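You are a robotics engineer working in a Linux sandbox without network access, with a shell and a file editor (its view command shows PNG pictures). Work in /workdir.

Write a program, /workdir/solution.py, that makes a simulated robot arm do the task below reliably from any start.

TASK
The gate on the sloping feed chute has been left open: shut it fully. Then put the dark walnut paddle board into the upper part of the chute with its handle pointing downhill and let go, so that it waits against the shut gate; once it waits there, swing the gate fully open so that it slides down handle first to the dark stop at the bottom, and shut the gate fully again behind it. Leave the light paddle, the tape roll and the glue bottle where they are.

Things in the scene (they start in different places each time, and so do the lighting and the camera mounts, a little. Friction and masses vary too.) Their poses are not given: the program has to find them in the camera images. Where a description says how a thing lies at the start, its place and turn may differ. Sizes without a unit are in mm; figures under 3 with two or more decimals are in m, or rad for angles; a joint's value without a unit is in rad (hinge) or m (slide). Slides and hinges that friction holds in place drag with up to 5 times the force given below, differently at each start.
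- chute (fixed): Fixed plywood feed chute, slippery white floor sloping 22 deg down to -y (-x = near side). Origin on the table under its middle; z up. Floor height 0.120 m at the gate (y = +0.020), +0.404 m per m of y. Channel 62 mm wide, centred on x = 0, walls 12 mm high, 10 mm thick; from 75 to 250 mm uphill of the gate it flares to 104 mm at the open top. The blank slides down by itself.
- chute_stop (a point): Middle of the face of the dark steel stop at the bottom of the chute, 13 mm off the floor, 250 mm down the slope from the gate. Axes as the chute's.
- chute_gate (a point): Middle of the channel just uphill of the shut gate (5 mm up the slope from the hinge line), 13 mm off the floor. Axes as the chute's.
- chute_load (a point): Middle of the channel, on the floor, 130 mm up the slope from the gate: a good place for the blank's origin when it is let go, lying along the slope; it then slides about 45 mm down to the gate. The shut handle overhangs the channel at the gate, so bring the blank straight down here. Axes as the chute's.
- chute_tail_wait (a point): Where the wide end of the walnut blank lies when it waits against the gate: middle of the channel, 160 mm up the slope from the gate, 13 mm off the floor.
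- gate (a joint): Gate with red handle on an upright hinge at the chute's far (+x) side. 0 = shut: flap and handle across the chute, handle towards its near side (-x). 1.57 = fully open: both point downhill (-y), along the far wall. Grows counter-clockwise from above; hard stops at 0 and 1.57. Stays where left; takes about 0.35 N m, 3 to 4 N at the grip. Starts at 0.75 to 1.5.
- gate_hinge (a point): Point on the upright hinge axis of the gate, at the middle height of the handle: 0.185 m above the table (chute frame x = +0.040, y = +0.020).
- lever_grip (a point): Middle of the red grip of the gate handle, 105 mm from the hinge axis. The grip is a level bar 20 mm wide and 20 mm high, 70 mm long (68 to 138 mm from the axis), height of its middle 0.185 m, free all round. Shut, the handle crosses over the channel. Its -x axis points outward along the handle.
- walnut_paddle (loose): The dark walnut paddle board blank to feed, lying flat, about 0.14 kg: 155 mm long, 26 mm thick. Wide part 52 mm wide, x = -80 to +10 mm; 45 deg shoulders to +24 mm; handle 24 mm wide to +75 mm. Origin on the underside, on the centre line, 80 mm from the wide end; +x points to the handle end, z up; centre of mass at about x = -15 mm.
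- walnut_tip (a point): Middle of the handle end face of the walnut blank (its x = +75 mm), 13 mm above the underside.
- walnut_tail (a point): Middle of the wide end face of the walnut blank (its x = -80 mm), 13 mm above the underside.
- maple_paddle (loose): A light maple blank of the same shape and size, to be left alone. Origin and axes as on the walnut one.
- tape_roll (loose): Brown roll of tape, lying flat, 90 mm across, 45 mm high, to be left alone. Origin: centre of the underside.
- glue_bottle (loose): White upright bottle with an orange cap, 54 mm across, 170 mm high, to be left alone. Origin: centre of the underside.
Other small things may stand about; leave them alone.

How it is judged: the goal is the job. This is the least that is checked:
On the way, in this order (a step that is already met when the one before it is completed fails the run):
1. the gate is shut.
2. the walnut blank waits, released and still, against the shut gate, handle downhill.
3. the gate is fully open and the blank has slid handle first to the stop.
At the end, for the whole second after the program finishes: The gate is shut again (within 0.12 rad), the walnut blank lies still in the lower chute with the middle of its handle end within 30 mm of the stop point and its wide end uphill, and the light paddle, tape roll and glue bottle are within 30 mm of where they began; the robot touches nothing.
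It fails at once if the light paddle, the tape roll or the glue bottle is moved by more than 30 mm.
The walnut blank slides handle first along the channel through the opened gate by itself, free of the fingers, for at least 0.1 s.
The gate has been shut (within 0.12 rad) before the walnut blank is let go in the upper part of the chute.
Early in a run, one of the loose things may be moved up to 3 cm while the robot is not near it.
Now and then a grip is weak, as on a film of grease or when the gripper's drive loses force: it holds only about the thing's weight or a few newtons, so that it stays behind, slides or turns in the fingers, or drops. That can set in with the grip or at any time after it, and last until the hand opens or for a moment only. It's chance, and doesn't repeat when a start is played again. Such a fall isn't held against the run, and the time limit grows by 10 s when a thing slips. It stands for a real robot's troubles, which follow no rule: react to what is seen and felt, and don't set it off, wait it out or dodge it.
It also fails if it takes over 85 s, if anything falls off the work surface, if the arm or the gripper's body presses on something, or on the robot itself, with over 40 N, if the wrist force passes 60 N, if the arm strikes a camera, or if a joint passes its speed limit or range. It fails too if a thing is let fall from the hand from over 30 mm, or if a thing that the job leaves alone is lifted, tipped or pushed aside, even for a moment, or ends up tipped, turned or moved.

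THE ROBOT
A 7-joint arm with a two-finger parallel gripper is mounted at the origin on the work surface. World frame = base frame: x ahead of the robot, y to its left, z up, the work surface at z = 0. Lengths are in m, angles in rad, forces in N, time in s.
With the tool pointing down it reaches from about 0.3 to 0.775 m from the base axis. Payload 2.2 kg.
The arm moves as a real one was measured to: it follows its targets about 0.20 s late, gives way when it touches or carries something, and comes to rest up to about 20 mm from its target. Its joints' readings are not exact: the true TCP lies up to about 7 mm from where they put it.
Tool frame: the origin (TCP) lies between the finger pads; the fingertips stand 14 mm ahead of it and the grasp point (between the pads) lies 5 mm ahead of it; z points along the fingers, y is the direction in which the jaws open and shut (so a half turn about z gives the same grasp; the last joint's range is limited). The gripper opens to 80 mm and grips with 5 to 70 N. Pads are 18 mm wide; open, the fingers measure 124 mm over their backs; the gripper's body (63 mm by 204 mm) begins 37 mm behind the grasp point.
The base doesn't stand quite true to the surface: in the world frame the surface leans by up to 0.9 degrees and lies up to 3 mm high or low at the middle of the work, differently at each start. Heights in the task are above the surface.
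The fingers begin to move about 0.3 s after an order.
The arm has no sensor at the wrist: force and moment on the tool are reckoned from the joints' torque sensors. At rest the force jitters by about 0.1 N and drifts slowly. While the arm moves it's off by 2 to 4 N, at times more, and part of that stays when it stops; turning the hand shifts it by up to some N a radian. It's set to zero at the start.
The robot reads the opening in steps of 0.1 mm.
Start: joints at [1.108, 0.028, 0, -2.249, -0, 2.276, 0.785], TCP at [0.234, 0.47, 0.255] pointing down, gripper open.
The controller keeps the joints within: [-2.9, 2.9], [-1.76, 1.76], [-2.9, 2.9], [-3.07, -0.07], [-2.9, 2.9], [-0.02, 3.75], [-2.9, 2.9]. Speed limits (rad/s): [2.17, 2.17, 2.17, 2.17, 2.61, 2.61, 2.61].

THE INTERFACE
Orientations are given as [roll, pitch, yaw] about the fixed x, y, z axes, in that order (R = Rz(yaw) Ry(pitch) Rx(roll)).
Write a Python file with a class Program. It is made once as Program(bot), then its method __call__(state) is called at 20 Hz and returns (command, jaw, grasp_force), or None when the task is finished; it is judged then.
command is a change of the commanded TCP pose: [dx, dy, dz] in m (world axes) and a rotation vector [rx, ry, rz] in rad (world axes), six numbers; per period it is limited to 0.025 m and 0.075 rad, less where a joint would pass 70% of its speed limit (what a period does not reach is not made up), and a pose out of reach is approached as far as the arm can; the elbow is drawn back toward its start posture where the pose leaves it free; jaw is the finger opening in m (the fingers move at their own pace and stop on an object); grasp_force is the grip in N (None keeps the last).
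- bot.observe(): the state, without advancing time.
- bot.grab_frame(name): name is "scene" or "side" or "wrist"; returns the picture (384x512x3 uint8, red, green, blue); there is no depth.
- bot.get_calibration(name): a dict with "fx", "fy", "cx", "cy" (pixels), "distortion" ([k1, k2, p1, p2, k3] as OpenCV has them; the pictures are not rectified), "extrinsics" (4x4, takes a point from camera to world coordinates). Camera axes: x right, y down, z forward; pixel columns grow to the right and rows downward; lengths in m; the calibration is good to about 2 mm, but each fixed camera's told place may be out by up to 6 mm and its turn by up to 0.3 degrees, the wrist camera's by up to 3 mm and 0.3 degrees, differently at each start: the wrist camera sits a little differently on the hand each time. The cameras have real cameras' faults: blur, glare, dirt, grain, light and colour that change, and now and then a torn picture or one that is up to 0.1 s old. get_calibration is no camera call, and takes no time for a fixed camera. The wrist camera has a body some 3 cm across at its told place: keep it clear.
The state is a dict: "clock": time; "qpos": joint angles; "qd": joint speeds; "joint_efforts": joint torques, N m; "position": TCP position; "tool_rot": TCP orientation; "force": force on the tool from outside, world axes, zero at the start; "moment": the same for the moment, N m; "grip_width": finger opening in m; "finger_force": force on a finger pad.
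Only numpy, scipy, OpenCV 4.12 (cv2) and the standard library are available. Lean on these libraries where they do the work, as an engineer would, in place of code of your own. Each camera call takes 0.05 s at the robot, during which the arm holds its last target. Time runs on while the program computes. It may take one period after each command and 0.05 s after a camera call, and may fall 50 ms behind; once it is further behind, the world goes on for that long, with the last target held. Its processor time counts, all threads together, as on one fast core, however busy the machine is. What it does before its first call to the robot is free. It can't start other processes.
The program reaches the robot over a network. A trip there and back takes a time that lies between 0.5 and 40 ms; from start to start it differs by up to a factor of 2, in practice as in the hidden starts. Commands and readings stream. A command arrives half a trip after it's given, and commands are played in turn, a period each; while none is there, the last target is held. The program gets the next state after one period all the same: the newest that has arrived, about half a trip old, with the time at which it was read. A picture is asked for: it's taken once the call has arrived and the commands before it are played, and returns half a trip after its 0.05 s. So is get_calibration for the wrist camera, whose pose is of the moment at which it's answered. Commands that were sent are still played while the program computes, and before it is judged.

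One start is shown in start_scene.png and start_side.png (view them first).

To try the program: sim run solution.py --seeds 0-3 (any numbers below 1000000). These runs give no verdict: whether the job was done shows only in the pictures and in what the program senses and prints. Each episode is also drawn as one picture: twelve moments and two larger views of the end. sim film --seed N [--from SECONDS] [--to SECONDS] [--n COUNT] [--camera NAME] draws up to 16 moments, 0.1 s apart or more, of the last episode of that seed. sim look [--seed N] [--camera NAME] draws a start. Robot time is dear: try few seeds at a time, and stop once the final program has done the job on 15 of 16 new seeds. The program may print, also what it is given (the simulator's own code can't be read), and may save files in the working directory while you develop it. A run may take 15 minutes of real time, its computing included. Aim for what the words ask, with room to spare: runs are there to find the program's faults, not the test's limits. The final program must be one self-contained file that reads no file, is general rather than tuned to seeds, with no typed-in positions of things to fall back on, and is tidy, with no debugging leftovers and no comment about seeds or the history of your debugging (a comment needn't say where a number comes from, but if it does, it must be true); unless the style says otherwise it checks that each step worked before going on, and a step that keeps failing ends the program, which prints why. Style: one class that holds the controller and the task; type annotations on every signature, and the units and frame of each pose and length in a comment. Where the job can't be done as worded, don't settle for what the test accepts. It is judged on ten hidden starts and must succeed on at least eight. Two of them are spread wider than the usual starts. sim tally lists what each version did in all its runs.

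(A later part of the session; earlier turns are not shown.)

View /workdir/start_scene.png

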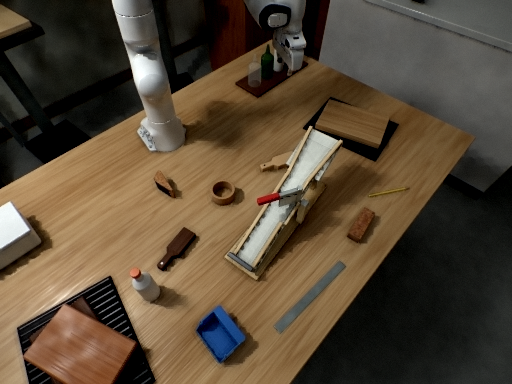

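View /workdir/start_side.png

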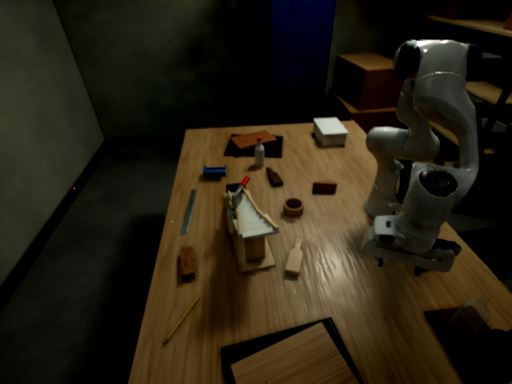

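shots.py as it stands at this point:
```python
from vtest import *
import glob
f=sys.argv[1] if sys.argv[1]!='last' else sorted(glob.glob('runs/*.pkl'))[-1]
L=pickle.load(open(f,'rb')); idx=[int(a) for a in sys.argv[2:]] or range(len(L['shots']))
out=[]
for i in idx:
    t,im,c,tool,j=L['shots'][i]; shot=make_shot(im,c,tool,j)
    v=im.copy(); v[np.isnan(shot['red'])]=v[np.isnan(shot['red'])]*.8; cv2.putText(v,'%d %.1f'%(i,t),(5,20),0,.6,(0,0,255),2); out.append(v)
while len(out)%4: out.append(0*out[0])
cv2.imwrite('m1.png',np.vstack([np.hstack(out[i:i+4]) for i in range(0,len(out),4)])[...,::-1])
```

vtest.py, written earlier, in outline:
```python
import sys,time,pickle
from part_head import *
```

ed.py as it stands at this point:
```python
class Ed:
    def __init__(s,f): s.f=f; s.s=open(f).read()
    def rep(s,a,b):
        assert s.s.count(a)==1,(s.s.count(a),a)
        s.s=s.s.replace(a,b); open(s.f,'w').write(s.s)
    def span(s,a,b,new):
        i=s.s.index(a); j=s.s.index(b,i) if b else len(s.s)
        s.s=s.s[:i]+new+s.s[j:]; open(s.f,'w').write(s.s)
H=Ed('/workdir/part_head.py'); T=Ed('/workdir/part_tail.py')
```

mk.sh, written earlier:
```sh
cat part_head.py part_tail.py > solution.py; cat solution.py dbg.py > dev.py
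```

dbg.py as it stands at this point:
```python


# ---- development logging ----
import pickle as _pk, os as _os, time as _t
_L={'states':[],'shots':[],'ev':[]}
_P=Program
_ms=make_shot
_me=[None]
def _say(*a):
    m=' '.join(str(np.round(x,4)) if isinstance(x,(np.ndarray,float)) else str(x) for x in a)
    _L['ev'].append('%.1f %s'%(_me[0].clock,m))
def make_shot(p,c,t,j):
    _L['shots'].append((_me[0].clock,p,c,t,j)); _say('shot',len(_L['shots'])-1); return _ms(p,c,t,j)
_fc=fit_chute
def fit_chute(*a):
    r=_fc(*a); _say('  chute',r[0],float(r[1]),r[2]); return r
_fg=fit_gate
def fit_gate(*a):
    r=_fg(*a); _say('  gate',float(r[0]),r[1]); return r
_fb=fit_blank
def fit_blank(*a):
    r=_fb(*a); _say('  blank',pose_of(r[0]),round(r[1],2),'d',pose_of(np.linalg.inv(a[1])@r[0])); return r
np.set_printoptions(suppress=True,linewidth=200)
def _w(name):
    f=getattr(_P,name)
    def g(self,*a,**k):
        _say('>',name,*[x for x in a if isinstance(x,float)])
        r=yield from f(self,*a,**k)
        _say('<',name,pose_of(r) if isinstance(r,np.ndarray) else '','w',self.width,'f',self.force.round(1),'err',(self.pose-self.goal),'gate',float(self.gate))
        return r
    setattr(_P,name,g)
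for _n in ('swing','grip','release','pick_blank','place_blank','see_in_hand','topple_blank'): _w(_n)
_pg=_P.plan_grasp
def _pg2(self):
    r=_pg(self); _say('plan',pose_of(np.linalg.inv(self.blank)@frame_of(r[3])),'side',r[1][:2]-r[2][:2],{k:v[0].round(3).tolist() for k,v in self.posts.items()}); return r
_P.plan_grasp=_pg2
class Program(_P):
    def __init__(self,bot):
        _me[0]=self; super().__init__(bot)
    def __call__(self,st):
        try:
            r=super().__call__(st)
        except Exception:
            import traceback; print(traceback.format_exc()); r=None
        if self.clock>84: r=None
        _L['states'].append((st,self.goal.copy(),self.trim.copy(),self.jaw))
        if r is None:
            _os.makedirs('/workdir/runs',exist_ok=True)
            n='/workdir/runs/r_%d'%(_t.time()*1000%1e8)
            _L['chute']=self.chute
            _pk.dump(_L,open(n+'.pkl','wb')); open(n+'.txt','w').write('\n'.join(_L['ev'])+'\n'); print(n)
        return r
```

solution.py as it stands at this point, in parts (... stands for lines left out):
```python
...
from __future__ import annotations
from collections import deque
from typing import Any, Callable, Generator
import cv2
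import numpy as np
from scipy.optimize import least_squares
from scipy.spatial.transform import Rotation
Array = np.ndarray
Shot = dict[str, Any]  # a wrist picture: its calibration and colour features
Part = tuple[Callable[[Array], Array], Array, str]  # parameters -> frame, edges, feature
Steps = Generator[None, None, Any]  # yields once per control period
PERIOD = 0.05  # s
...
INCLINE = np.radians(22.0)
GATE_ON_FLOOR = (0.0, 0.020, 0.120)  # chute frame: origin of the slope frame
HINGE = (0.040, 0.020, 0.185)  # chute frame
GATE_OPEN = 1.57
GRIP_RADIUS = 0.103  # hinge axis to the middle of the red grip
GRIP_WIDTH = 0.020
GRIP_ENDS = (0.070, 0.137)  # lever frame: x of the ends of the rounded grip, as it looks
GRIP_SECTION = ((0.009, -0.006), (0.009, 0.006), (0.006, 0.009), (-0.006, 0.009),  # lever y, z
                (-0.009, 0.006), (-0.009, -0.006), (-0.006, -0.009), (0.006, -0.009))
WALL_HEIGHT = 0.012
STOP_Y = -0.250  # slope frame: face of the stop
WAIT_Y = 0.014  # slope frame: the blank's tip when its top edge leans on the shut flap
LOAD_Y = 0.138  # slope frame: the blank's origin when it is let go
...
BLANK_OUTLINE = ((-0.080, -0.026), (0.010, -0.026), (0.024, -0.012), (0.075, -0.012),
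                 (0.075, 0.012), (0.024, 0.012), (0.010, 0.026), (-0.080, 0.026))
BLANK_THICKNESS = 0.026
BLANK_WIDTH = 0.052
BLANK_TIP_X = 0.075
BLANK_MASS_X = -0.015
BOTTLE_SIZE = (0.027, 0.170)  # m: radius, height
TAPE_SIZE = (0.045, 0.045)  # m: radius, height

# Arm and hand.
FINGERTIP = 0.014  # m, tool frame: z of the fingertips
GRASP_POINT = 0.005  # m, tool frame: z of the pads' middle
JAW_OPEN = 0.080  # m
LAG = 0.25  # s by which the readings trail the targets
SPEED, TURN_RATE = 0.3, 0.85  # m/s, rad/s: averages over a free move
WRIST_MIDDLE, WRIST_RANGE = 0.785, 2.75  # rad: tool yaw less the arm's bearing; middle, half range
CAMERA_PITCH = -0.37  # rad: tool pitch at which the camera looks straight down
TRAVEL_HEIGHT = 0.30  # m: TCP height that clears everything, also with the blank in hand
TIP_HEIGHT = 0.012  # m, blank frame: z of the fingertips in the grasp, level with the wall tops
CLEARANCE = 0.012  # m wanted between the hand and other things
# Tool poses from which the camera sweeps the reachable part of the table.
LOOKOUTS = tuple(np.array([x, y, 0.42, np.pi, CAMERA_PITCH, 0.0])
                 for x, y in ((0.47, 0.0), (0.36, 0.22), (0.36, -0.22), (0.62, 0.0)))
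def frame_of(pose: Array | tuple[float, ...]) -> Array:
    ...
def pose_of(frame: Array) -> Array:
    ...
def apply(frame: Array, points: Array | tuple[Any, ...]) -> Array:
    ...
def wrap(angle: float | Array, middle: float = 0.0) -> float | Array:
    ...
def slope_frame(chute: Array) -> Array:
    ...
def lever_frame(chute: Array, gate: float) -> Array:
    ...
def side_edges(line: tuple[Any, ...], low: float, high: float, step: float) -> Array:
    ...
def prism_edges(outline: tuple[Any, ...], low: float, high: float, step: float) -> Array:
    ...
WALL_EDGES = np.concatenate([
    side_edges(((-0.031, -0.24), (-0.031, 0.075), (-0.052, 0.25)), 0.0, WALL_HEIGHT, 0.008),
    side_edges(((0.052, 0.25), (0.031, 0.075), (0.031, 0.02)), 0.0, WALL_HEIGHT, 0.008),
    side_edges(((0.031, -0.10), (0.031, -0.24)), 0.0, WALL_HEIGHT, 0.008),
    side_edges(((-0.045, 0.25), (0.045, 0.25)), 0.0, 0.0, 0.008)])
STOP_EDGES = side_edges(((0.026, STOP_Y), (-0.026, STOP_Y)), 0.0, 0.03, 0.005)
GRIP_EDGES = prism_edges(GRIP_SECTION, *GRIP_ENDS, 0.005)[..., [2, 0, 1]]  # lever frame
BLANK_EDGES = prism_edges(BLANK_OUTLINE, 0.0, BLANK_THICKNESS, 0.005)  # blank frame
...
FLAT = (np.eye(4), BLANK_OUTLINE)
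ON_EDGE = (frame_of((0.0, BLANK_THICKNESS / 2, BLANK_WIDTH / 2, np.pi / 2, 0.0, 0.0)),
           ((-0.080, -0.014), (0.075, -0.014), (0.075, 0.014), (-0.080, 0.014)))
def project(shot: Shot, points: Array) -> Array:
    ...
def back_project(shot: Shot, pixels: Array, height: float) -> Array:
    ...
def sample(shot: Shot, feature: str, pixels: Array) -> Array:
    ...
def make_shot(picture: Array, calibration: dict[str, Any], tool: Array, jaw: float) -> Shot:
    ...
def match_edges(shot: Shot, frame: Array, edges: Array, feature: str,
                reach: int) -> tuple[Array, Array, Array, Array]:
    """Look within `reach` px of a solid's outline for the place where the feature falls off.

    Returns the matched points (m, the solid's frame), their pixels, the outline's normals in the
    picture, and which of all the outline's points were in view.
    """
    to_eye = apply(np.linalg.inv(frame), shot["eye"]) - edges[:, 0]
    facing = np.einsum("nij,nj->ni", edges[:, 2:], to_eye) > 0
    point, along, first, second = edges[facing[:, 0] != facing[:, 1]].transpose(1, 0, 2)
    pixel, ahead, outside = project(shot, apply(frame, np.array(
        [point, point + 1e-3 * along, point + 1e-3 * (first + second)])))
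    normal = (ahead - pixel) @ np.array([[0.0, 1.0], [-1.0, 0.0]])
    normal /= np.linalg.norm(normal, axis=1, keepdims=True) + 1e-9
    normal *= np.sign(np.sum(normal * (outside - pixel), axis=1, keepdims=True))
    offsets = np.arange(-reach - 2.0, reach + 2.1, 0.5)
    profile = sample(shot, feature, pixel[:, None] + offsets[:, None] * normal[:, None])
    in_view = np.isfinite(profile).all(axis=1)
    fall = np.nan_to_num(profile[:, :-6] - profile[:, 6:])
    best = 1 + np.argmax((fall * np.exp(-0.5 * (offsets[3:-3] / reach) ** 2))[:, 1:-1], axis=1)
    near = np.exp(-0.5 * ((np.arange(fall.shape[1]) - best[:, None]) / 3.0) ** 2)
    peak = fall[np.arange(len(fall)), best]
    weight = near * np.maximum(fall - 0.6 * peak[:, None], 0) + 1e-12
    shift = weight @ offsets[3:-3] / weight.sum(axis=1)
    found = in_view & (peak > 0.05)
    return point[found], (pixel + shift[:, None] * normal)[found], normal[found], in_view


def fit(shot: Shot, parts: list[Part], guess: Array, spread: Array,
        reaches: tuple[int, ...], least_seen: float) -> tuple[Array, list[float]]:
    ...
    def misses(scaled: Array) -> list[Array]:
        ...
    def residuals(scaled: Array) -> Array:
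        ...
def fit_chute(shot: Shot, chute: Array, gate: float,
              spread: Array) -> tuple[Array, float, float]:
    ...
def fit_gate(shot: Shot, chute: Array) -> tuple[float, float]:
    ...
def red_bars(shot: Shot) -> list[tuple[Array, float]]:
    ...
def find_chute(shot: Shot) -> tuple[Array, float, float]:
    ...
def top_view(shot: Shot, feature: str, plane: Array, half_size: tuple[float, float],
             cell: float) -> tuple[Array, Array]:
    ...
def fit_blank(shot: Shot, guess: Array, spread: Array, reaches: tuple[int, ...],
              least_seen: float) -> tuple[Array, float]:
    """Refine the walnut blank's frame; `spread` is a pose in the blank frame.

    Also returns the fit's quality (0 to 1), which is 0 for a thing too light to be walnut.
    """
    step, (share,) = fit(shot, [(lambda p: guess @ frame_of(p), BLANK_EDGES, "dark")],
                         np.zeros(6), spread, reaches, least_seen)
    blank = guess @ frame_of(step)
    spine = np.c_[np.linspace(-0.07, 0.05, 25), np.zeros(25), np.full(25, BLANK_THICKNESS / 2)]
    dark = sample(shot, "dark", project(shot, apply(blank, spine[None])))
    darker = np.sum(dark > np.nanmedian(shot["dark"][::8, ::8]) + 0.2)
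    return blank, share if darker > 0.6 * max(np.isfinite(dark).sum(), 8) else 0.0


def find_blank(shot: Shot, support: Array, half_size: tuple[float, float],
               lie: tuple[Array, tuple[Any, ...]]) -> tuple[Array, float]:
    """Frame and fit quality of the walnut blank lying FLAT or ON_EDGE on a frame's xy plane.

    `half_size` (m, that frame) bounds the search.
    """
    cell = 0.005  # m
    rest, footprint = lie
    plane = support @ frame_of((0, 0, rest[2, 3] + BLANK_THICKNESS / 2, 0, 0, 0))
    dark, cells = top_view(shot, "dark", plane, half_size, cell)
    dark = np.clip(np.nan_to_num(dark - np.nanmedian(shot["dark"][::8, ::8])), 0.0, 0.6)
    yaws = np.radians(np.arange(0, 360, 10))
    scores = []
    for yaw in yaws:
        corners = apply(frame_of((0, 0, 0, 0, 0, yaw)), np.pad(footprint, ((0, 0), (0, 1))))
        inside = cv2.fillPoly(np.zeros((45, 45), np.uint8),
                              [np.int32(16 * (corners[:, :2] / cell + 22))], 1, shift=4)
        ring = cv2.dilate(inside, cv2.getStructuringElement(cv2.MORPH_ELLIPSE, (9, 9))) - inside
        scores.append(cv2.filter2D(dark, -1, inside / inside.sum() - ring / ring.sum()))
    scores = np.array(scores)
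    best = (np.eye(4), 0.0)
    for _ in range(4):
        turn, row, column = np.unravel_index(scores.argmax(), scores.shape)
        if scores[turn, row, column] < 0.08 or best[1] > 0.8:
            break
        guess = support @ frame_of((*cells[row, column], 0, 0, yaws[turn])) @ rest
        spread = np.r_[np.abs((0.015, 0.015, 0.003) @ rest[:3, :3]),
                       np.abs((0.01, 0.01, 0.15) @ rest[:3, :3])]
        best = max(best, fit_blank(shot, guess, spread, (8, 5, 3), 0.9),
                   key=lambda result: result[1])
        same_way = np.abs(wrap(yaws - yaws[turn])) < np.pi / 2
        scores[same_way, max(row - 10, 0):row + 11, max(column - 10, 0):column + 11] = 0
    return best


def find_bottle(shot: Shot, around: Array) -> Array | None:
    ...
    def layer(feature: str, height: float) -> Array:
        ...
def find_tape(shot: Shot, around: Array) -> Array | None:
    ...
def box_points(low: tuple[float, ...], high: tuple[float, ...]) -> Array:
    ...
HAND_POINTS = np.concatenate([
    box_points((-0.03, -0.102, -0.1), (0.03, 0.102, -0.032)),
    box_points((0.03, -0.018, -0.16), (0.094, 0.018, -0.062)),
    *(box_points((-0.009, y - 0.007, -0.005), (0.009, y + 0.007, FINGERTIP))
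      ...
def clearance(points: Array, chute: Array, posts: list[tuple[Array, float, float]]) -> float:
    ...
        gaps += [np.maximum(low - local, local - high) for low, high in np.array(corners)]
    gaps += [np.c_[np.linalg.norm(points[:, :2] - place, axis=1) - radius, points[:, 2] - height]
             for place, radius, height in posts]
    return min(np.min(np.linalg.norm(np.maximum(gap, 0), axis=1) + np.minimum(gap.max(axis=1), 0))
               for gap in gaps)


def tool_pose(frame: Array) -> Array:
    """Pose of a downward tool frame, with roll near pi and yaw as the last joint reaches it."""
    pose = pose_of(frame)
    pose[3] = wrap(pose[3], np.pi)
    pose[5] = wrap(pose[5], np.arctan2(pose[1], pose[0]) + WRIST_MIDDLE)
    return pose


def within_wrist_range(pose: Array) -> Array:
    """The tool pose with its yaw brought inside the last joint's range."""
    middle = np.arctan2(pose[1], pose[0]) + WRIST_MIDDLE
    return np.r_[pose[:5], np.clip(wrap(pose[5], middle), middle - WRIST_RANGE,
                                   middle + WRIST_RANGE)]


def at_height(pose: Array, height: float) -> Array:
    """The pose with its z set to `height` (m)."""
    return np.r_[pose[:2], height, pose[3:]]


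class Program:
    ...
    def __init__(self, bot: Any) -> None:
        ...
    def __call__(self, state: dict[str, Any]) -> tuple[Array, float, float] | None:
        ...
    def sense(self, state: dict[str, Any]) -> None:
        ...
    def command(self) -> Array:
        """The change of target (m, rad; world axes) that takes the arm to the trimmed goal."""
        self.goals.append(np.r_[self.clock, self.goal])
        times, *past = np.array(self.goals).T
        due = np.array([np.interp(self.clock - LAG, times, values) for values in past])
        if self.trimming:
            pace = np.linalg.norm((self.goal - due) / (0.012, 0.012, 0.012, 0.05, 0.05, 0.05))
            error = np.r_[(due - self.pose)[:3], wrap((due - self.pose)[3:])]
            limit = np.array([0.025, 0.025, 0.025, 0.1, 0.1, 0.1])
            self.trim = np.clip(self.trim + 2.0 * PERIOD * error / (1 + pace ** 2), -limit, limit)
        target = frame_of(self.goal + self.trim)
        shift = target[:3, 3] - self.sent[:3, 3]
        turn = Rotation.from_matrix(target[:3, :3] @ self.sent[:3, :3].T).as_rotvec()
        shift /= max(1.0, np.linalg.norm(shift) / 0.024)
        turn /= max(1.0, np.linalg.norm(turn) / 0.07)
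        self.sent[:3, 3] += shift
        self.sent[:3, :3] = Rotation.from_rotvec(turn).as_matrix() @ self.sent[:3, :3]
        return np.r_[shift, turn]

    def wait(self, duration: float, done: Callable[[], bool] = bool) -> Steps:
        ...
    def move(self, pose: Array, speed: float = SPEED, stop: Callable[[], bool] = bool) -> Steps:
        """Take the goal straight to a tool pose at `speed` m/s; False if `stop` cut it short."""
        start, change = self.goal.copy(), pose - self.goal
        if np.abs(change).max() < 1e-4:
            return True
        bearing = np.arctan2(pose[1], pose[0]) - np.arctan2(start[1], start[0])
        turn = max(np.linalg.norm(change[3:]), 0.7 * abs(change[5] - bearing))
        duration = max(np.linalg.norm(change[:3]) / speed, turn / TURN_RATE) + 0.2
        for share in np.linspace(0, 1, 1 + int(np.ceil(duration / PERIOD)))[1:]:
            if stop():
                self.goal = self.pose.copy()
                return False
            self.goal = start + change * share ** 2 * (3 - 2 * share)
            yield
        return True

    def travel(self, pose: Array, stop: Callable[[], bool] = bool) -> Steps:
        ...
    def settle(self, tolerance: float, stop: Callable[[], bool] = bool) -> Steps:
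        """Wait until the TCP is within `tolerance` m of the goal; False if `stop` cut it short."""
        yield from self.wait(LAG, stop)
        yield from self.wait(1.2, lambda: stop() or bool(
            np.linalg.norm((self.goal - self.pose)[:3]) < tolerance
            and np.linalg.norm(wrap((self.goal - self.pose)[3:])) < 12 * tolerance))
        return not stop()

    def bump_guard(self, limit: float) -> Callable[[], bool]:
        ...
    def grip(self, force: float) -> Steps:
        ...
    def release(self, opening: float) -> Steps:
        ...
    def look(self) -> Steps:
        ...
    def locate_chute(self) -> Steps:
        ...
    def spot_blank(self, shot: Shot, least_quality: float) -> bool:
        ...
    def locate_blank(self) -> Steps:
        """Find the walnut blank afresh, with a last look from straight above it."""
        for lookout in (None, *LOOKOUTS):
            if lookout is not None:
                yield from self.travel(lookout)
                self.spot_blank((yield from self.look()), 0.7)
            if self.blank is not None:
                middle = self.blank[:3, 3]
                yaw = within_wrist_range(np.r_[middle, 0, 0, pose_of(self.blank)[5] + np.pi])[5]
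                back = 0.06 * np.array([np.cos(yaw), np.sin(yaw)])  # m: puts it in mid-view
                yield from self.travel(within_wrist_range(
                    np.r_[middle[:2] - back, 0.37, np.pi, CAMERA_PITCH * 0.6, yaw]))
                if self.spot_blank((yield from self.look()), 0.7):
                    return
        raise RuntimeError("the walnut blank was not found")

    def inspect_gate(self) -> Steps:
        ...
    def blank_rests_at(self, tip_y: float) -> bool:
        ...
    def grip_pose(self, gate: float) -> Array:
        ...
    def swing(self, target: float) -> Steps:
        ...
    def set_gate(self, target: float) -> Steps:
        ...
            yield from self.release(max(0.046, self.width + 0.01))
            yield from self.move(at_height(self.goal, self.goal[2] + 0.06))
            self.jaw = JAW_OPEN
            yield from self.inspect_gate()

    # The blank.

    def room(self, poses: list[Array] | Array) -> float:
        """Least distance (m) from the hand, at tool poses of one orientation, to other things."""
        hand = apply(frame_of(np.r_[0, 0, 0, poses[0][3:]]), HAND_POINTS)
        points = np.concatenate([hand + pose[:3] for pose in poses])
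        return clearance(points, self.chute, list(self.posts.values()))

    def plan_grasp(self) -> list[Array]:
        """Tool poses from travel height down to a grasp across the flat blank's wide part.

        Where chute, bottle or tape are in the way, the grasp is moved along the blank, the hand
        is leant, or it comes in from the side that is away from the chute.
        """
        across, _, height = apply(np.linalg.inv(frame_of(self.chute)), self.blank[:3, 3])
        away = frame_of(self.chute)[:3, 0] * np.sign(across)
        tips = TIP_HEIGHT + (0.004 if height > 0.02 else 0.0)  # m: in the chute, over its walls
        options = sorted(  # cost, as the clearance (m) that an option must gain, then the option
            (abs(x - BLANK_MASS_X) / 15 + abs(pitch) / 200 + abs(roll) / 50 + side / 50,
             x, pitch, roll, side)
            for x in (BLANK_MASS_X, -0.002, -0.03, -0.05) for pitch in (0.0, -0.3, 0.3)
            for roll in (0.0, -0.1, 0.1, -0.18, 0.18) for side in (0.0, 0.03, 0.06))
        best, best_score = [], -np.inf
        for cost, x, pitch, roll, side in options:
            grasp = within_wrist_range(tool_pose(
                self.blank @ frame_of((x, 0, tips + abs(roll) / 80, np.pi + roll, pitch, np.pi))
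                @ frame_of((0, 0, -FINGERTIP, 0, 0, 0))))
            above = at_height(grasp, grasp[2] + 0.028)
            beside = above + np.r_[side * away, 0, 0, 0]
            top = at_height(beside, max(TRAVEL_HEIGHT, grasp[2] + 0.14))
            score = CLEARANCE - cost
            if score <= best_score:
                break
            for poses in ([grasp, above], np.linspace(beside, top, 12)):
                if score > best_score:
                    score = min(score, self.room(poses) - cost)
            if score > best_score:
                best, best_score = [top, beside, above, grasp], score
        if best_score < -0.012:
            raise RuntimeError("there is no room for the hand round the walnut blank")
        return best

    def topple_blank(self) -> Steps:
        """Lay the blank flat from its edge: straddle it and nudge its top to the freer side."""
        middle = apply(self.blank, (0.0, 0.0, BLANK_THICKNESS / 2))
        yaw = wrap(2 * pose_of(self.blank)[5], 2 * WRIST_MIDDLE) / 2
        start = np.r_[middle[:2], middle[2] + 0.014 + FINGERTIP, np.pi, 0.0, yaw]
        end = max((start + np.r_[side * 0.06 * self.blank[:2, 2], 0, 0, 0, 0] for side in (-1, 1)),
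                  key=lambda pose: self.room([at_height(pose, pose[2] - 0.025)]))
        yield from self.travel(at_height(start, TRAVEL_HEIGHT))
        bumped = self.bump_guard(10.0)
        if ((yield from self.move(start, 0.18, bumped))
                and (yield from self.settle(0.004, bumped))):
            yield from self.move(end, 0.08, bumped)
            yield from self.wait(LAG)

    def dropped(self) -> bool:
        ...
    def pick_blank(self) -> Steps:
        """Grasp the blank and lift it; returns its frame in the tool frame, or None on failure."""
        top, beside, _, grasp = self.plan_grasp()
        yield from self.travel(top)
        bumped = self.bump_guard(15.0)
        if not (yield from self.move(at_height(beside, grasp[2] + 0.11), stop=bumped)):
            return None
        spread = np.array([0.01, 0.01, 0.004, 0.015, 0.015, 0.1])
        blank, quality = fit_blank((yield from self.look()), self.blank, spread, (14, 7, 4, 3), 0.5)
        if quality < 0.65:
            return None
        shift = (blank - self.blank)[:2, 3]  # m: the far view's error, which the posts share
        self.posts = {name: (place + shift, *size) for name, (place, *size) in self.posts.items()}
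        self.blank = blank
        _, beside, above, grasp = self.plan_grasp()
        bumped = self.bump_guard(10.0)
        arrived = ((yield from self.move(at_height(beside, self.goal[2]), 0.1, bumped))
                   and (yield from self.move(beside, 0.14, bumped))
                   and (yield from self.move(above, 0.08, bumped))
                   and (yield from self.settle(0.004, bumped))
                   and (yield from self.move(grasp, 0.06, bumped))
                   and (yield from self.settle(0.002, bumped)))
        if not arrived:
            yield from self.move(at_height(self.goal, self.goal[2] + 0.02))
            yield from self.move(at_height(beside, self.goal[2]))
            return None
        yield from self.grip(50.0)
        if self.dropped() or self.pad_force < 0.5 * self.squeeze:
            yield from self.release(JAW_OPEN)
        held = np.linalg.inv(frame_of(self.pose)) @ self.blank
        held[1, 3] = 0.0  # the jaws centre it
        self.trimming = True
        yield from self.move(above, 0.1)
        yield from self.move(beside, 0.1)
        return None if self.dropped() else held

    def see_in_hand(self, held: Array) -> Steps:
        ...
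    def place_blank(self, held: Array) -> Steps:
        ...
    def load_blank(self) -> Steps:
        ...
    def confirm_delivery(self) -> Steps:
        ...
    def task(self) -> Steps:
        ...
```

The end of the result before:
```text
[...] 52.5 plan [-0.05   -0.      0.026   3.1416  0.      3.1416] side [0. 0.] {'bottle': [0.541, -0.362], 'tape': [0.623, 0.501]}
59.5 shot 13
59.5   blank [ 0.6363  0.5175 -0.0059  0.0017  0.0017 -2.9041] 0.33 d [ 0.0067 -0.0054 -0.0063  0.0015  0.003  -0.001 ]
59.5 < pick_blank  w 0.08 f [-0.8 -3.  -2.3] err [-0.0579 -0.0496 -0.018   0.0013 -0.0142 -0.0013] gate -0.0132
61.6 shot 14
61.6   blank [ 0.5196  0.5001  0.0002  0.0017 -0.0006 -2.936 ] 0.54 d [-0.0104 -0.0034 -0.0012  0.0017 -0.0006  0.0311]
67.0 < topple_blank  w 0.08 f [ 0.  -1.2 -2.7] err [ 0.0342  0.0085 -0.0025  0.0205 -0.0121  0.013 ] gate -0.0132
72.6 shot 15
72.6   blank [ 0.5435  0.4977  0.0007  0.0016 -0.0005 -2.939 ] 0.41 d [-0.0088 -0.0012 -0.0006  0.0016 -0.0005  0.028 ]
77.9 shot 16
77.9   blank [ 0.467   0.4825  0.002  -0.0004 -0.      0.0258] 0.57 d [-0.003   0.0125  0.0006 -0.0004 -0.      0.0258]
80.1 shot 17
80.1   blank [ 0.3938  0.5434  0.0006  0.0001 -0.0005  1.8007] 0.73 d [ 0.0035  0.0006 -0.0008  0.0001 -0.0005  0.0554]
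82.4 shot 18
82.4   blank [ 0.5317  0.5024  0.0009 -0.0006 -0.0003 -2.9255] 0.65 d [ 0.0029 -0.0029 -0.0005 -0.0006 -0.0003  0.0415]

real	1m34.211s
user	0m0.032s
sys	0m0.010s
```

```bash
cd /workdir; sim film --seed 5 --from 20 --to 33 --n 16 --camera side;  sim film --seed 5 --from 20 --to 33 --n 16 --camera scene; python3 shots.py runs/r_22922680.pkl 8 9 10 11 12 13 14 17; ls -t pics | head -3
```

View /workdir/m1.png

```text
picture: /workdir/pics/part_0_5.png
picture: /workdir/pics/part_1_5.png
part_1_5.png
part_0_5.png
film_16_163.png
```

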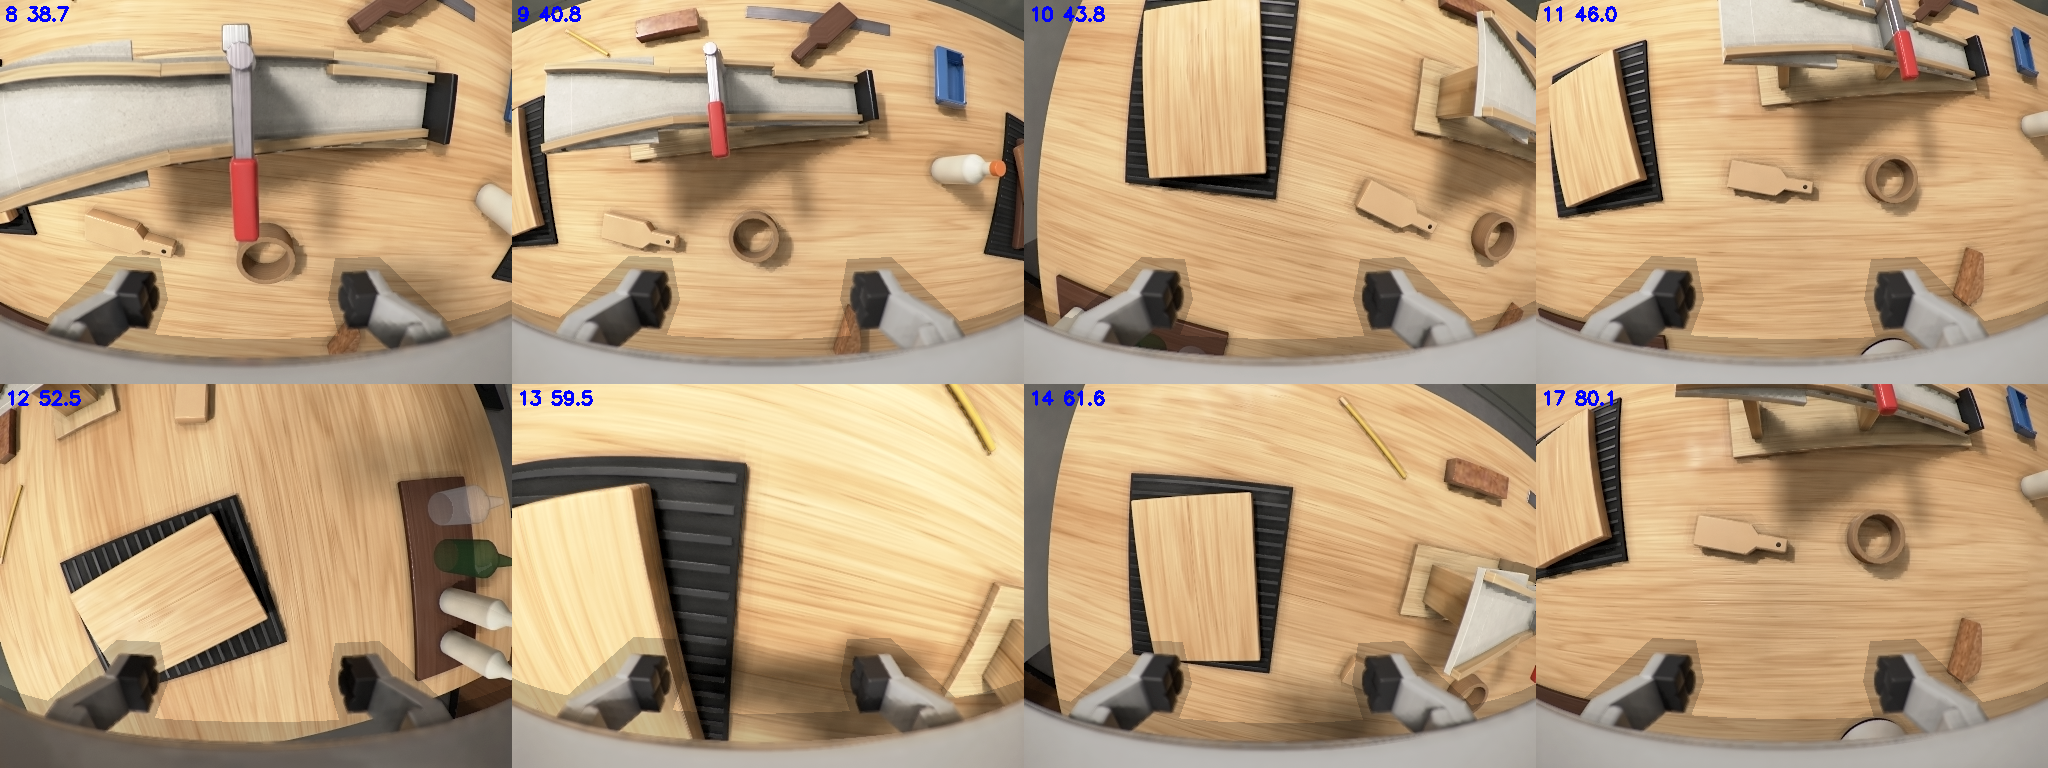

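View /workdir/pics/part_0_5.png

View /workdir/pics/part_1_5.png

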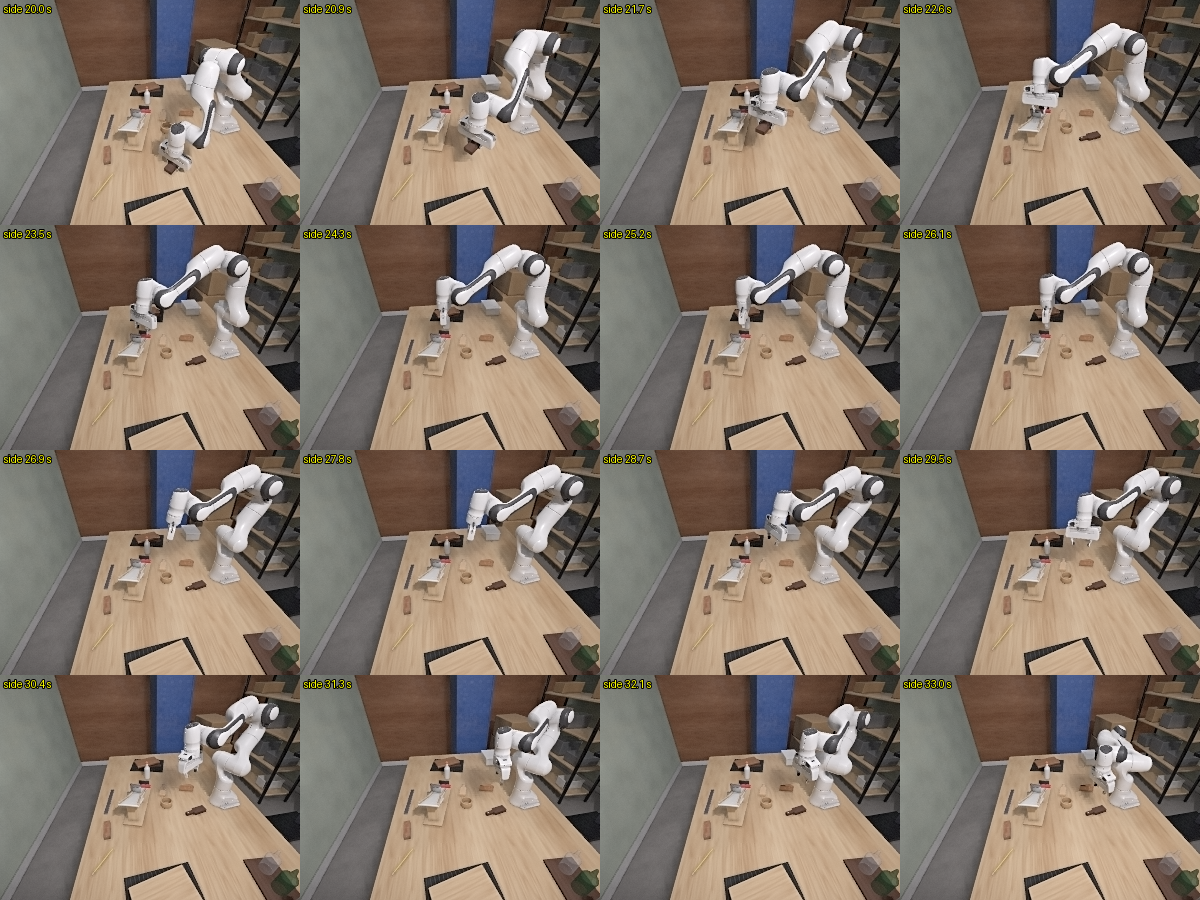

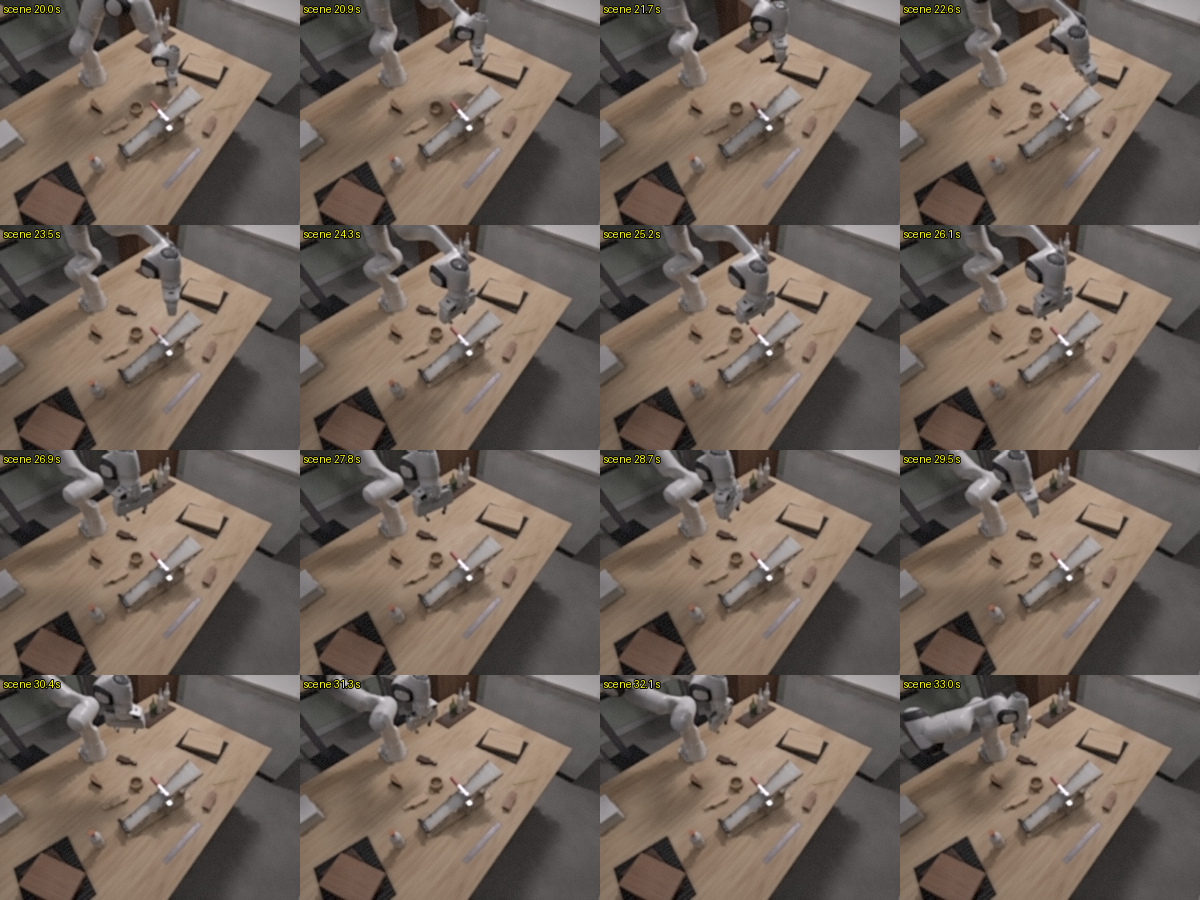

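```bash
cd /workdir; cat > ik.py <<'E'
from vtest import *
import glob
def fk(q):
    T=np.eye(4)
    for (a,d,al),t in zip([(0,.333,0),(0,0,-np.pi/2),(0,.316,np.pi/2),(.0825,0,np.pi/2),(-.0825,.384,-np.pi/2),(0,0,np.pi/2),(.088,0,np.pi/2)],q):
        T=T@frame_of((a,0,0,al,0,0))@frame_of((0,0,d,0,0,t))
    return T@frame_of((0,0,.107+.0984,0,0,-np.pi/4))
q0=np.array([1.108,0.028,0,-2.249,0,2.276,.785]); print(pose_of(fk(q0)))
def ik(F,q7):
    def r(q):
        G=fk(q); return np.r_[G[:3,3]-F[:3,3],Rotation.from_matrix(G[:3,:3]@F[:3,:3].T).as_rotvec(),0.1*q[2]]
    return least_squares(r,np.array([np.arctan2(F[1,3],F[0,3]),.3,0,-2,0,2.3,q7])).x
for ch in ([.64,-.07,-.2],[.57,.02,-.2],[.65,.04,.1],[.56,.18,.36],[.68,-.06,-.31],[.55,.1,-.1]):
    load=slope_frame(np.r_[ch[:2],0,0,0,ch[2]])@frame_of((0,.138,0,0,0,-np.pi/2))
    print(ch,ik(load@frame_of((-.015,0,.026,np.pi,0,0)),2.5),ik(load@frame_of((-.015,0,.026,np.pi,0,np.pi)),-.5))
for r in (.22,.25,.28,.31,.75,.78,.8):
    print(r,ik(frame_of((r,0,.026,np.pi,0,0)),.7),ik(frame_of((r,0,.3,np.pi,0,0)),.7))
for f in sorted(glob.glob('runs/*.pkl')):
    L=pickle.load(open(f,'rb'))
    q=np.array([s[0]['qpos'] for s in L['states']]); e=np.array([wrap(s[0]['qpos'][6]-(.785+np.arctan2(s[0]['position'][1],s[0]['position'][0])-s[0]['tool_rot'][2])) for s in L['states']])
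    print(q.min(0),q.max(0),e.min(),e.max())
E
python3 ik.py
```

```text
[ 0.2343  0.4696  0.2547 -3.1416  0.001   1.1084]
[0.64, -0.07, -0.2] [ 0.0482  0.4887  0.     -1.7662  0.5028  2.2881  2.2761] [ 0.0482  0.4887 -0.     -1.7662  0.5028  2.2881 -0.8655]
[0.57, 0.02, -0.2] [ 0.2189  0.3318 -0.     -2.0242  0.5582  2.4391  2.3591] [ 0.2189  0.3318 -0.     -2.0242  0.5582  2.4391 -0.7825]
[0.65, 0.04, 0.1] [ 0.2162  0.4758 -0.     -1.7766  0.4929  2.2369  2.161 ] [ 0.2162  0.4758  0.     -1.7766  0.4929  2.2369 -0.9806]
[0.56, 0.18, 0.36] [ 0.4907  0.3071  0.     -2.0379  0.5335  2.3228  2.1135] [ 0.4907  0.3071 -0.     -2.0379  0.5335  2.3228 -1.0281]
[0.68, -0.06, -0.31] [ 0.0523  0.6385  0.     -1.531   0.4691  2.2552  2.4341] [ 0.0523  0.6385 -0.     -1.531   0.4691  2.2552 -0.7075]
[0.55, 0.1, -0.1] [ 0.367   0.3141 -0.     -2.0549  0.5661  2.4682  2.3933] [ 0.367   0.3141  0.     -2.0549  0.5661  2.4682 -0.7483]
0.22 [ 0.      0.2171  0.     -3.1785  0.      3.3956  0.7854] [ 0.     -4.3111 -0.     -4.1943 -0.     -0.1168  0.7854]
0.25 [-0.      0.2163 -0.     -3.1023 -0.      3.3186  0.7854] [ 0.     -1.0177  0.     -2.9633  0.      1.9456  0.7854]
0.28 [-0.      0.2284  0.     -3.0226 -0.      3.251   0.7854] [ 0.     -0.8742 -0.     -2.8973  0.      2.0231  0.7854]
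0.31 [ 0.      0.2492 -0.     -2.9401  0.      3.1892  0.7854] [ 0.     -0.7438  0.     -2.826   0.      2.0823  0.7854]
0.75 [-0.      1.0563  0.     -1.2174  0.      2.2737  0.7854] [-0.      0.7148 -0.     -1.0987  0.      1.8135  0.7854]
0.78 [-0.      1.202   0.     -0.941   0.      2.143   0.7854] [-0.      0.9271 -0.     -0.7309  0.      1.658   0.7854]
0.8 [-0.      1.4354 -0.     -0.5069 -0.      1.9423  0.7854] [ 0.      1.078  -0.     -0.467   0.      1.5478  0.7854]
[-0.5329 -0.5596 -0.3522 -2.5663 -0.4432  1.8645 -1.6404] [ 1.1079  0.5593  0.3012 -1.5924  0.8423  2.9032  2.8804] -0.8226515321220509 0.42120823519252015
[-0.4822 -0.5595 -0.4532 -2.5662 -0.2001  1.7165 -1.8429] [ 1.1079  0.6268  0.3583 -1.5887  0.8898  2.8177  0.9232] -0.745273583629019 0.1509170120782839
[-0.4969 -0.844  -0.3114 -2.7694 -0.214   1.2278 -2.7126] [ 1.1079  1.6107  0.4966 -0.1173  0.306   2.6771  1.5456] -0.2167602386255707 0.1509294623451365
```

```bash
cd /workdir; python3 - <<'E'
from ed import *
H.rep('''    found = in_view & (peak > 0.05)
''','''    found = in_view & (peak > max(0.05, 0.25 * np.percentile(peak, 80)))
''')
H.span("    spine = np.c_[np.linspace(-0.07","def find_blank",'''    # Blank frame (m): points in the wide part and the handle, and a ring well outside them.
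    core = [(x, y, BLANK_THICKNESS / 2) for y, end in ((-0.016, 0.0), (0.0, 0.05), (0.016, 0.0))
            for x in np.arange(-0.07, end, 0.005)]
    dark = sample(shot, "dark", project(shot, apply(blank, [core])))
    dark = dark[np.isfinite(dark)] - np.nanmedian(shot["dark"][::8, ::8])
    return blank, share if np.sum(dark > 0.2) > 0.7 * max(len(dark), 15) else 0.0


''')
H.rep("    # Blank frame (m): points in the wide part and the handle, and a ring well outside them.\n","    # Blank frame (m): points inside the wide part and the handle.\n")
H.rep('''WRIST_MIDDLE, WRIST_RANGE = 0.785, 2.75  # rad: tool yaw less the arm's bearing; middle, half range
''','''WRIST_MIDDLE, WRIST_RANGE = 0.785, 2.1  # rad: tool yaw less the arm's bearing; middle, safe swing
REACH = (0.285, 0.775)  # m from the base axis: where the wrist may be with the hand down
''')
T.span("def tool_pose(","def at_height",'''def tool_pose(frame: Array) -> Array:
    """Pose of a downward tool frame, with roll near pi and yaw as the last joint reaches it."""
    pose = pose_of(frame)
    pose[3] = wrap(pose[3], np.pi)
    pose[5] = wrap(pose[5], np.arctan2(pose[1], pose[0]) + WRIST_MIDDLE / 2)
    return pose


def grasp_turns(blank: Array) -> list[float]:
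    """Yaws of the hand on the blank (rad, blank frame) that the last joint allows; best first."""
    x, y, _, _, _, yaw = pose_of(blank)
    return [turn for turn in (np.pi, 0.0)
            if abs(wrap(yaw + turn - np.arctan2(y, x) - WRIST_MIDDLE)) < WRIST_RANGE]


''')
T.span("                middle = self.blank[:3, 3]\n                yaw","                if self.spot_blank((yield",'''                yaw = pose_of(self.blank)[5] + grasp_turns(self.blank)[0]
                place = self.blank[:2, 3] - 0.06 * np.array([np.cos(yaw), np.sin(yaw)])
                place *= np.clip(np.hypot(*place), 0.36, 0.68) / np.hypot(*place)
                yield from self.travel(tool_pose(frame_of(
                    (*place, 0.37, np.pi, 0.6 * CAMERA_PITCH, yaw))))
''')
T.span("    def room(","    def topple_blank",'''    def room(self, poses: list[Array] | Array) -> float:
        """Least distance (m) from the hand to other things and to the limits of the arm's reach.

        The tool poses share one orientation.
        """
        turned = frame_of(np.r_[0, 0, 0, poses[0][3:]])
        places = np.array(poses)[:, :3]
        points = (apply(turned, HAND_POINTS) + places[:, None]).reshape(-1, 3)
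        reach = np.linalg.norm((apply(turned, (0.0, 0.0, -0.2)) + places)[:, :2], axis=1)
        return min(clearance(points, self.chute, list(self.posts.values())),
                   reach.min() - REACH[0], REACH[1] - reach.max())

    def plan_grasp(self, turns: list[float]) -> tuple[list[Array], float]:
        """Tool poses from travel height down to a grasp across the flat blank's wide part.

        Where chute, bottle or tape are in the way, the grasp is moved along the blank, the hand
        is leant, or it comes in from the side that is away from the chute. Also returns which
        of the hand's `turns` on the blank (rad) it uses.
        """
        across, _, height = apply(np.linalg.inv(frame_of(self.chute)), self.blank[:3, 3])
        away = frame_of(self.chute)[:3, 0] * np.sign(across)
        tips = TIP_HEIGHT + (0.004 if height > 0.02 else 0.0)  # m: in the chute, over its walls
        options = sorted(  # cost, as the clearance (m) that an option must gain, then the option
            (abs(x - BLANK_MASS_X) / 15 + abs(pitch) / 200 + abs(roll) / 50 + side / 50
             + rank / 200, x, pitch, roll, side, turn)
            for x in (BLANK_MASS_X, -0.002, -0.03, -0.05) for pitch in (0.0, -0.3, 0.3)
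            for roll in (0.0, -0.1, 0.1, -0.18, 0.18) for side in (0.0, 0.03, 0.06)
            for rank, turn in enumerate(turns))
        best, best_score = None, -0.012  # m: less than the margins in the shapes can make up for
        for cost, x, pitch, roll, side, turn in options:
            score = CLEARANCE - cost
            if score <= best_score:
                break
            grasp = tool_pose(
                self.blank @ frame_of((x, 0, tips + abs(roll) / 80, np.pi + roll, pitch, turn))
                @ frame_of((0, 0, -FINGERTIP, 0, 0, 0)))
            above = at_height(grasp, grasp[2] + 0.028)
            beside = above + np.r_[side * away, 0, 0, 0]
            top = at_height(beside, max(TRAVEL_HEIGHT, grasp[2] + 0.14))
            for poses in ([grasp, above], np.linspace(beside, top, 12)):
                if score > best_score:
                    score = min(score, self.room(poses) - cost)
            if score > best_score:
                best, best_score = ([top, beside, above, grasp], turn), score
        if best is None:
            raise RuntimeError("the walnut blank lies where the hand cannot get at it")
        return best

''')
T.rep("top, beside, _, grasp = self.plan_grasp()","(top, beside, _, grasp), turn = self.plan_grasp(grasp_turns(self.blank))")
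T.rep("_, beside, above, grasp = self.plan_grasp()","(_, beside, above, grasp), _ = self.plan_grasp([turn])")
T.rep('''        yield from self.travel(at_height(start, TRAVEL_HEIGHT))
''','''        if self.room([start]) < -0.005:
            raise RuntimeError("the walnut blank stands on edge where the hand cannot get at it")
        yield from self.travel(at_height(start, TRAVEL_HEIGHT))
''')
T.rep("wrap(2 * pose_of(self.blank)[5], 2 * WRIST_MIDDLE) / 2","wrap(2 * np.arctan2(self.blank[1, 0], self.blank[0, 0]), 2 * WRIST_MIDDLE) / 2")
T.rep("0.7 * abs(change[5] - bearing)","0.85 * abs(change[5] - bearing)")
T.rep("np.array([0.025, 0.025, 0.025, 0.1, 0.1, 0.1])","np.array([0.04, 0.04, 0.04, 0.2, 0.2, 0.2])")
T.rep('''        """Wait until the TCP is within `tolerance` m of the goal; False if `stop` cut it short."""''','''        """Wait for the TCP to be within `tolerance` m of the goal; False if stopped or far off."""''')
T.rep("        return not stop()\n","        return not stop() and np.linalg.norm((self.goal - self.pose)[:3]) < 0.008\n")
s=open('/workdir/dbg.py').read()
s=s.replace("def _pg2(self):\n    r=_pg(self);","def _pg2(self,t):\n    R=_pg(self,t); r=R[0];").replace("self.posts.items()}); return r","self.posts.items()}); return R")
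s=s.replace("        if r is None:\n            _os","        if r is None or (_SAVE and len(_L['states'])%100==0):\n            _os").replace("n='/workdir/runs/r_%d'%(_t.time()*1000%1e8)","n=_NAME").replace("; print(n)","; (r is None or len(_L['states'])==100) and print(n)").replace("_P=Program","_P=Program\n_SAVE=True\n_NAME='/workdir/runs/r_%d'%(_t.time()*1000%1e8)")
open('/workdir/dbg.py','w').write(s)
E
sh mk.sh; mv runs/* old/
cat > regress.py <<'E'
from solution import *
import glob,pickle,sys
cv2.setNumThreads(1)
np.set_printoptions(precision=3,suppress=True,linewidth=200)
for f in sys.argv[1:]:
    L=pickle.load(open(f,'rb')); print(f)
    for k,s in enumerate(L['shots']):
        if s[4]<.07: continue
        shot=make_shot(*s[1:]); table=frame_of((.53,0,L['chute'][2],0,0,0)); o=[]
        for lie in (FLAT,ON_EDGE):
            for sup,h in ((table,(.33,.55)),(slope_frame(L['chute']),(.12,.3))):
                b,q=find_blank(shot,sup,h,lie); o.append('%.2f %s'%(q,b[:2,3] if q>.6 else ''))
        print(' ',k,'z %.2f'%s[3][2,3],' | '.join(o), 'chute %.2f'%find_chute(shot)[2] if k<3 else '')
E
python3 regress.py old/r_22922680.pkl old/r_22666992.pkl old/r_22672946.pkl
```

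```text
old/r_22922680.pkl
  0 z 0.42 0.98 [ 0.511 -0.236] | 0.52  | 0.63 [ 0.493 -0.218] | 0.59  chute 0.99
  1 z 0.30 1.00 [ 0.53  -0.251] | 0.35  | 0.54  | 0.61 [ 0.633 -0.042] chute 0.97
  2 z 0.30 0.96 [ 0.529 -0.249] | 0.35  | 0.45  | 0.32  chute 0.95
  3 z 0.37 0.94 [ 0.526 -0.257] | 0.40  | 0.56  | 0.41  
  4 z 0.13 1.00 [ 0.532 -0.248] | 0.27  | 0.46  | 0.27  
  5 z 0.30 0.96 [ 0.552 -0.263] | 0.36  | 0.45  | 0.38  
  6 z 0.37 0.91 [ 0.55  -0.271] | 0.60  | 0.49  | 0.51  
  7 z 0.13 0.93 [ 0.555 -0.261] | 0.32  | 0.49  | 0.40  
  8 z 0.30 0.40  | 0.40  | 0.49  | 0.46  
  9 z 0.42 0.64 [0.469 0.484] | 0.41  | 0.58  | 0.57  
  10 z 0.37 0.48  | 0.08  | 0.68 [0.473 0.476] | 0.55  
  11 z 0.42 0.63 [0.396 0.545] | 0.45  | 0.77 [0.404 0.533] | 0.49  
  12 z 0.37 0.71 [0.645 0.514] | 0.00  | 0.69 [0.559 0.491] | 0.00  
  13 z 0.12 0.26  | 0.00  | 0.54  | 0.00  
  14 z 0.37 0.61 [0.563 0.509] | 0.22  | 0.66 [0.545 0.522] | 0.00  
  15 z 0.32 0.44  | 0.32  | 0.61 [0.518 0.476] | 0.00  
  16 z 0.37 0.54  | 0.40  | 0.51  | 0.43  
  17 z 0.37 0.74 [0.394 0.543] | 0.46  | 0.72 [0.46  0.468] | 0.45  
  18 z 0.32 0.65 [0.532 0.502] | 0.33  | 0.66 [0.46  0.473] | 0.07  
old/r_22666992.pkl
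  0 z 0.42 0.97 [ 0.456 -0.152] | 0.35  | 0.69 [ 0.465 -0.143] | 0.00  chute 0.89
  1 z 0.30 1.00 [ 0.454 -0.159] | 0.31  | 0.75 [ 0.473 -0.147] | 0.60  chute 0.68
  2 z 0.30 1.00 [ 0.455 -0.173] | 0.16  | 0.74 [ 0.474 -0.16 ] | 0.31  chute 0.77
  3 z 0.37 0.98 [ 0.459 -0.184] | 0.34  | 0.53  | 0.28  
  4 z 0.14 1.00 [ 0.461 -0.173] | 0.00  | 0.47  | 0.00  
  6 z 0.30 0.51  | 0.81 [0.667 0.024] | 0.72 [ 0.487 -0.042] | 0.26  
  7 z 0.30 0.40  | 0.74 [ 0.615 -0.219] | 0.49  | 0.45  
  8 z 0.42 0.59  | 0.79 [ 0.611 -0.218] | 0.54  | 0.59  
  9 z 0.30 0.40  | 0.76 [ 0.612 -0.221] | 0.51  | 0.48  
  10 z 0.30 0.45  | 0.77 [ 0.61  -0.217] | 0.73 [ 0.485 -0.038] | 0.43  
  11 z 0.42 0.52  | 0.77 [ 0.612 -0.217] | 0.70 [ 0.654 -0.057] | 0.47  
  12 z 0.30 0.48  | 0.76 [ 0.61  -0.217] | 0.72 [ 0.487 -0.041] | 0.40  
  13 z 0.42 0.55  | 0.78 [ 0.613 -0.217] | 0.69 [ 0.653 -0.057] | 0.46  
old/r_22672946.pkl
  0 z 0.42 0.88 [0.472 0.254] | 0.00  | 0.66 [0.421 0.509] | 0.43  chute 0.99
  1 z 0.30 0.33  | 0.35  | 0.51  | 0.66 [ 0.527 -0.069] chute 0.90
  2 z 0.30 0.84 [0.456 0.246] | 0.22  | 0.71 [0.409 0.075] | 0.26  chute 0.91
  3 z 0.37 0.95 [0.456 0.253] | 0.00  | 0.57  | 0.00  
  4 z 0.14 0.89 [0.449 0.257] | 0.00  | 0.56  | 0.00  
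  5 z 0.37 0.99 [0.466 0.256] | 0.00  | 0.54  | 0.23  
  6 z 0.14 0.93 [0.461 0.258] | 0.00  | 0.75 [0.473 0.279] | 0.00  
  8 z 0.30 0.37  | 0.83 [0.589 0.128] | 0.70 [0.412 0.071] | 0.60  
  9 z 0.30 0.66 [ 0.22  -0.164] | 0.37  | 0.47  | 0.46  
  10 z 0.30 0.37  | 0.76 [ 0.537 -0.115] | 0.71 [0.416 0.073] | 0.41
```

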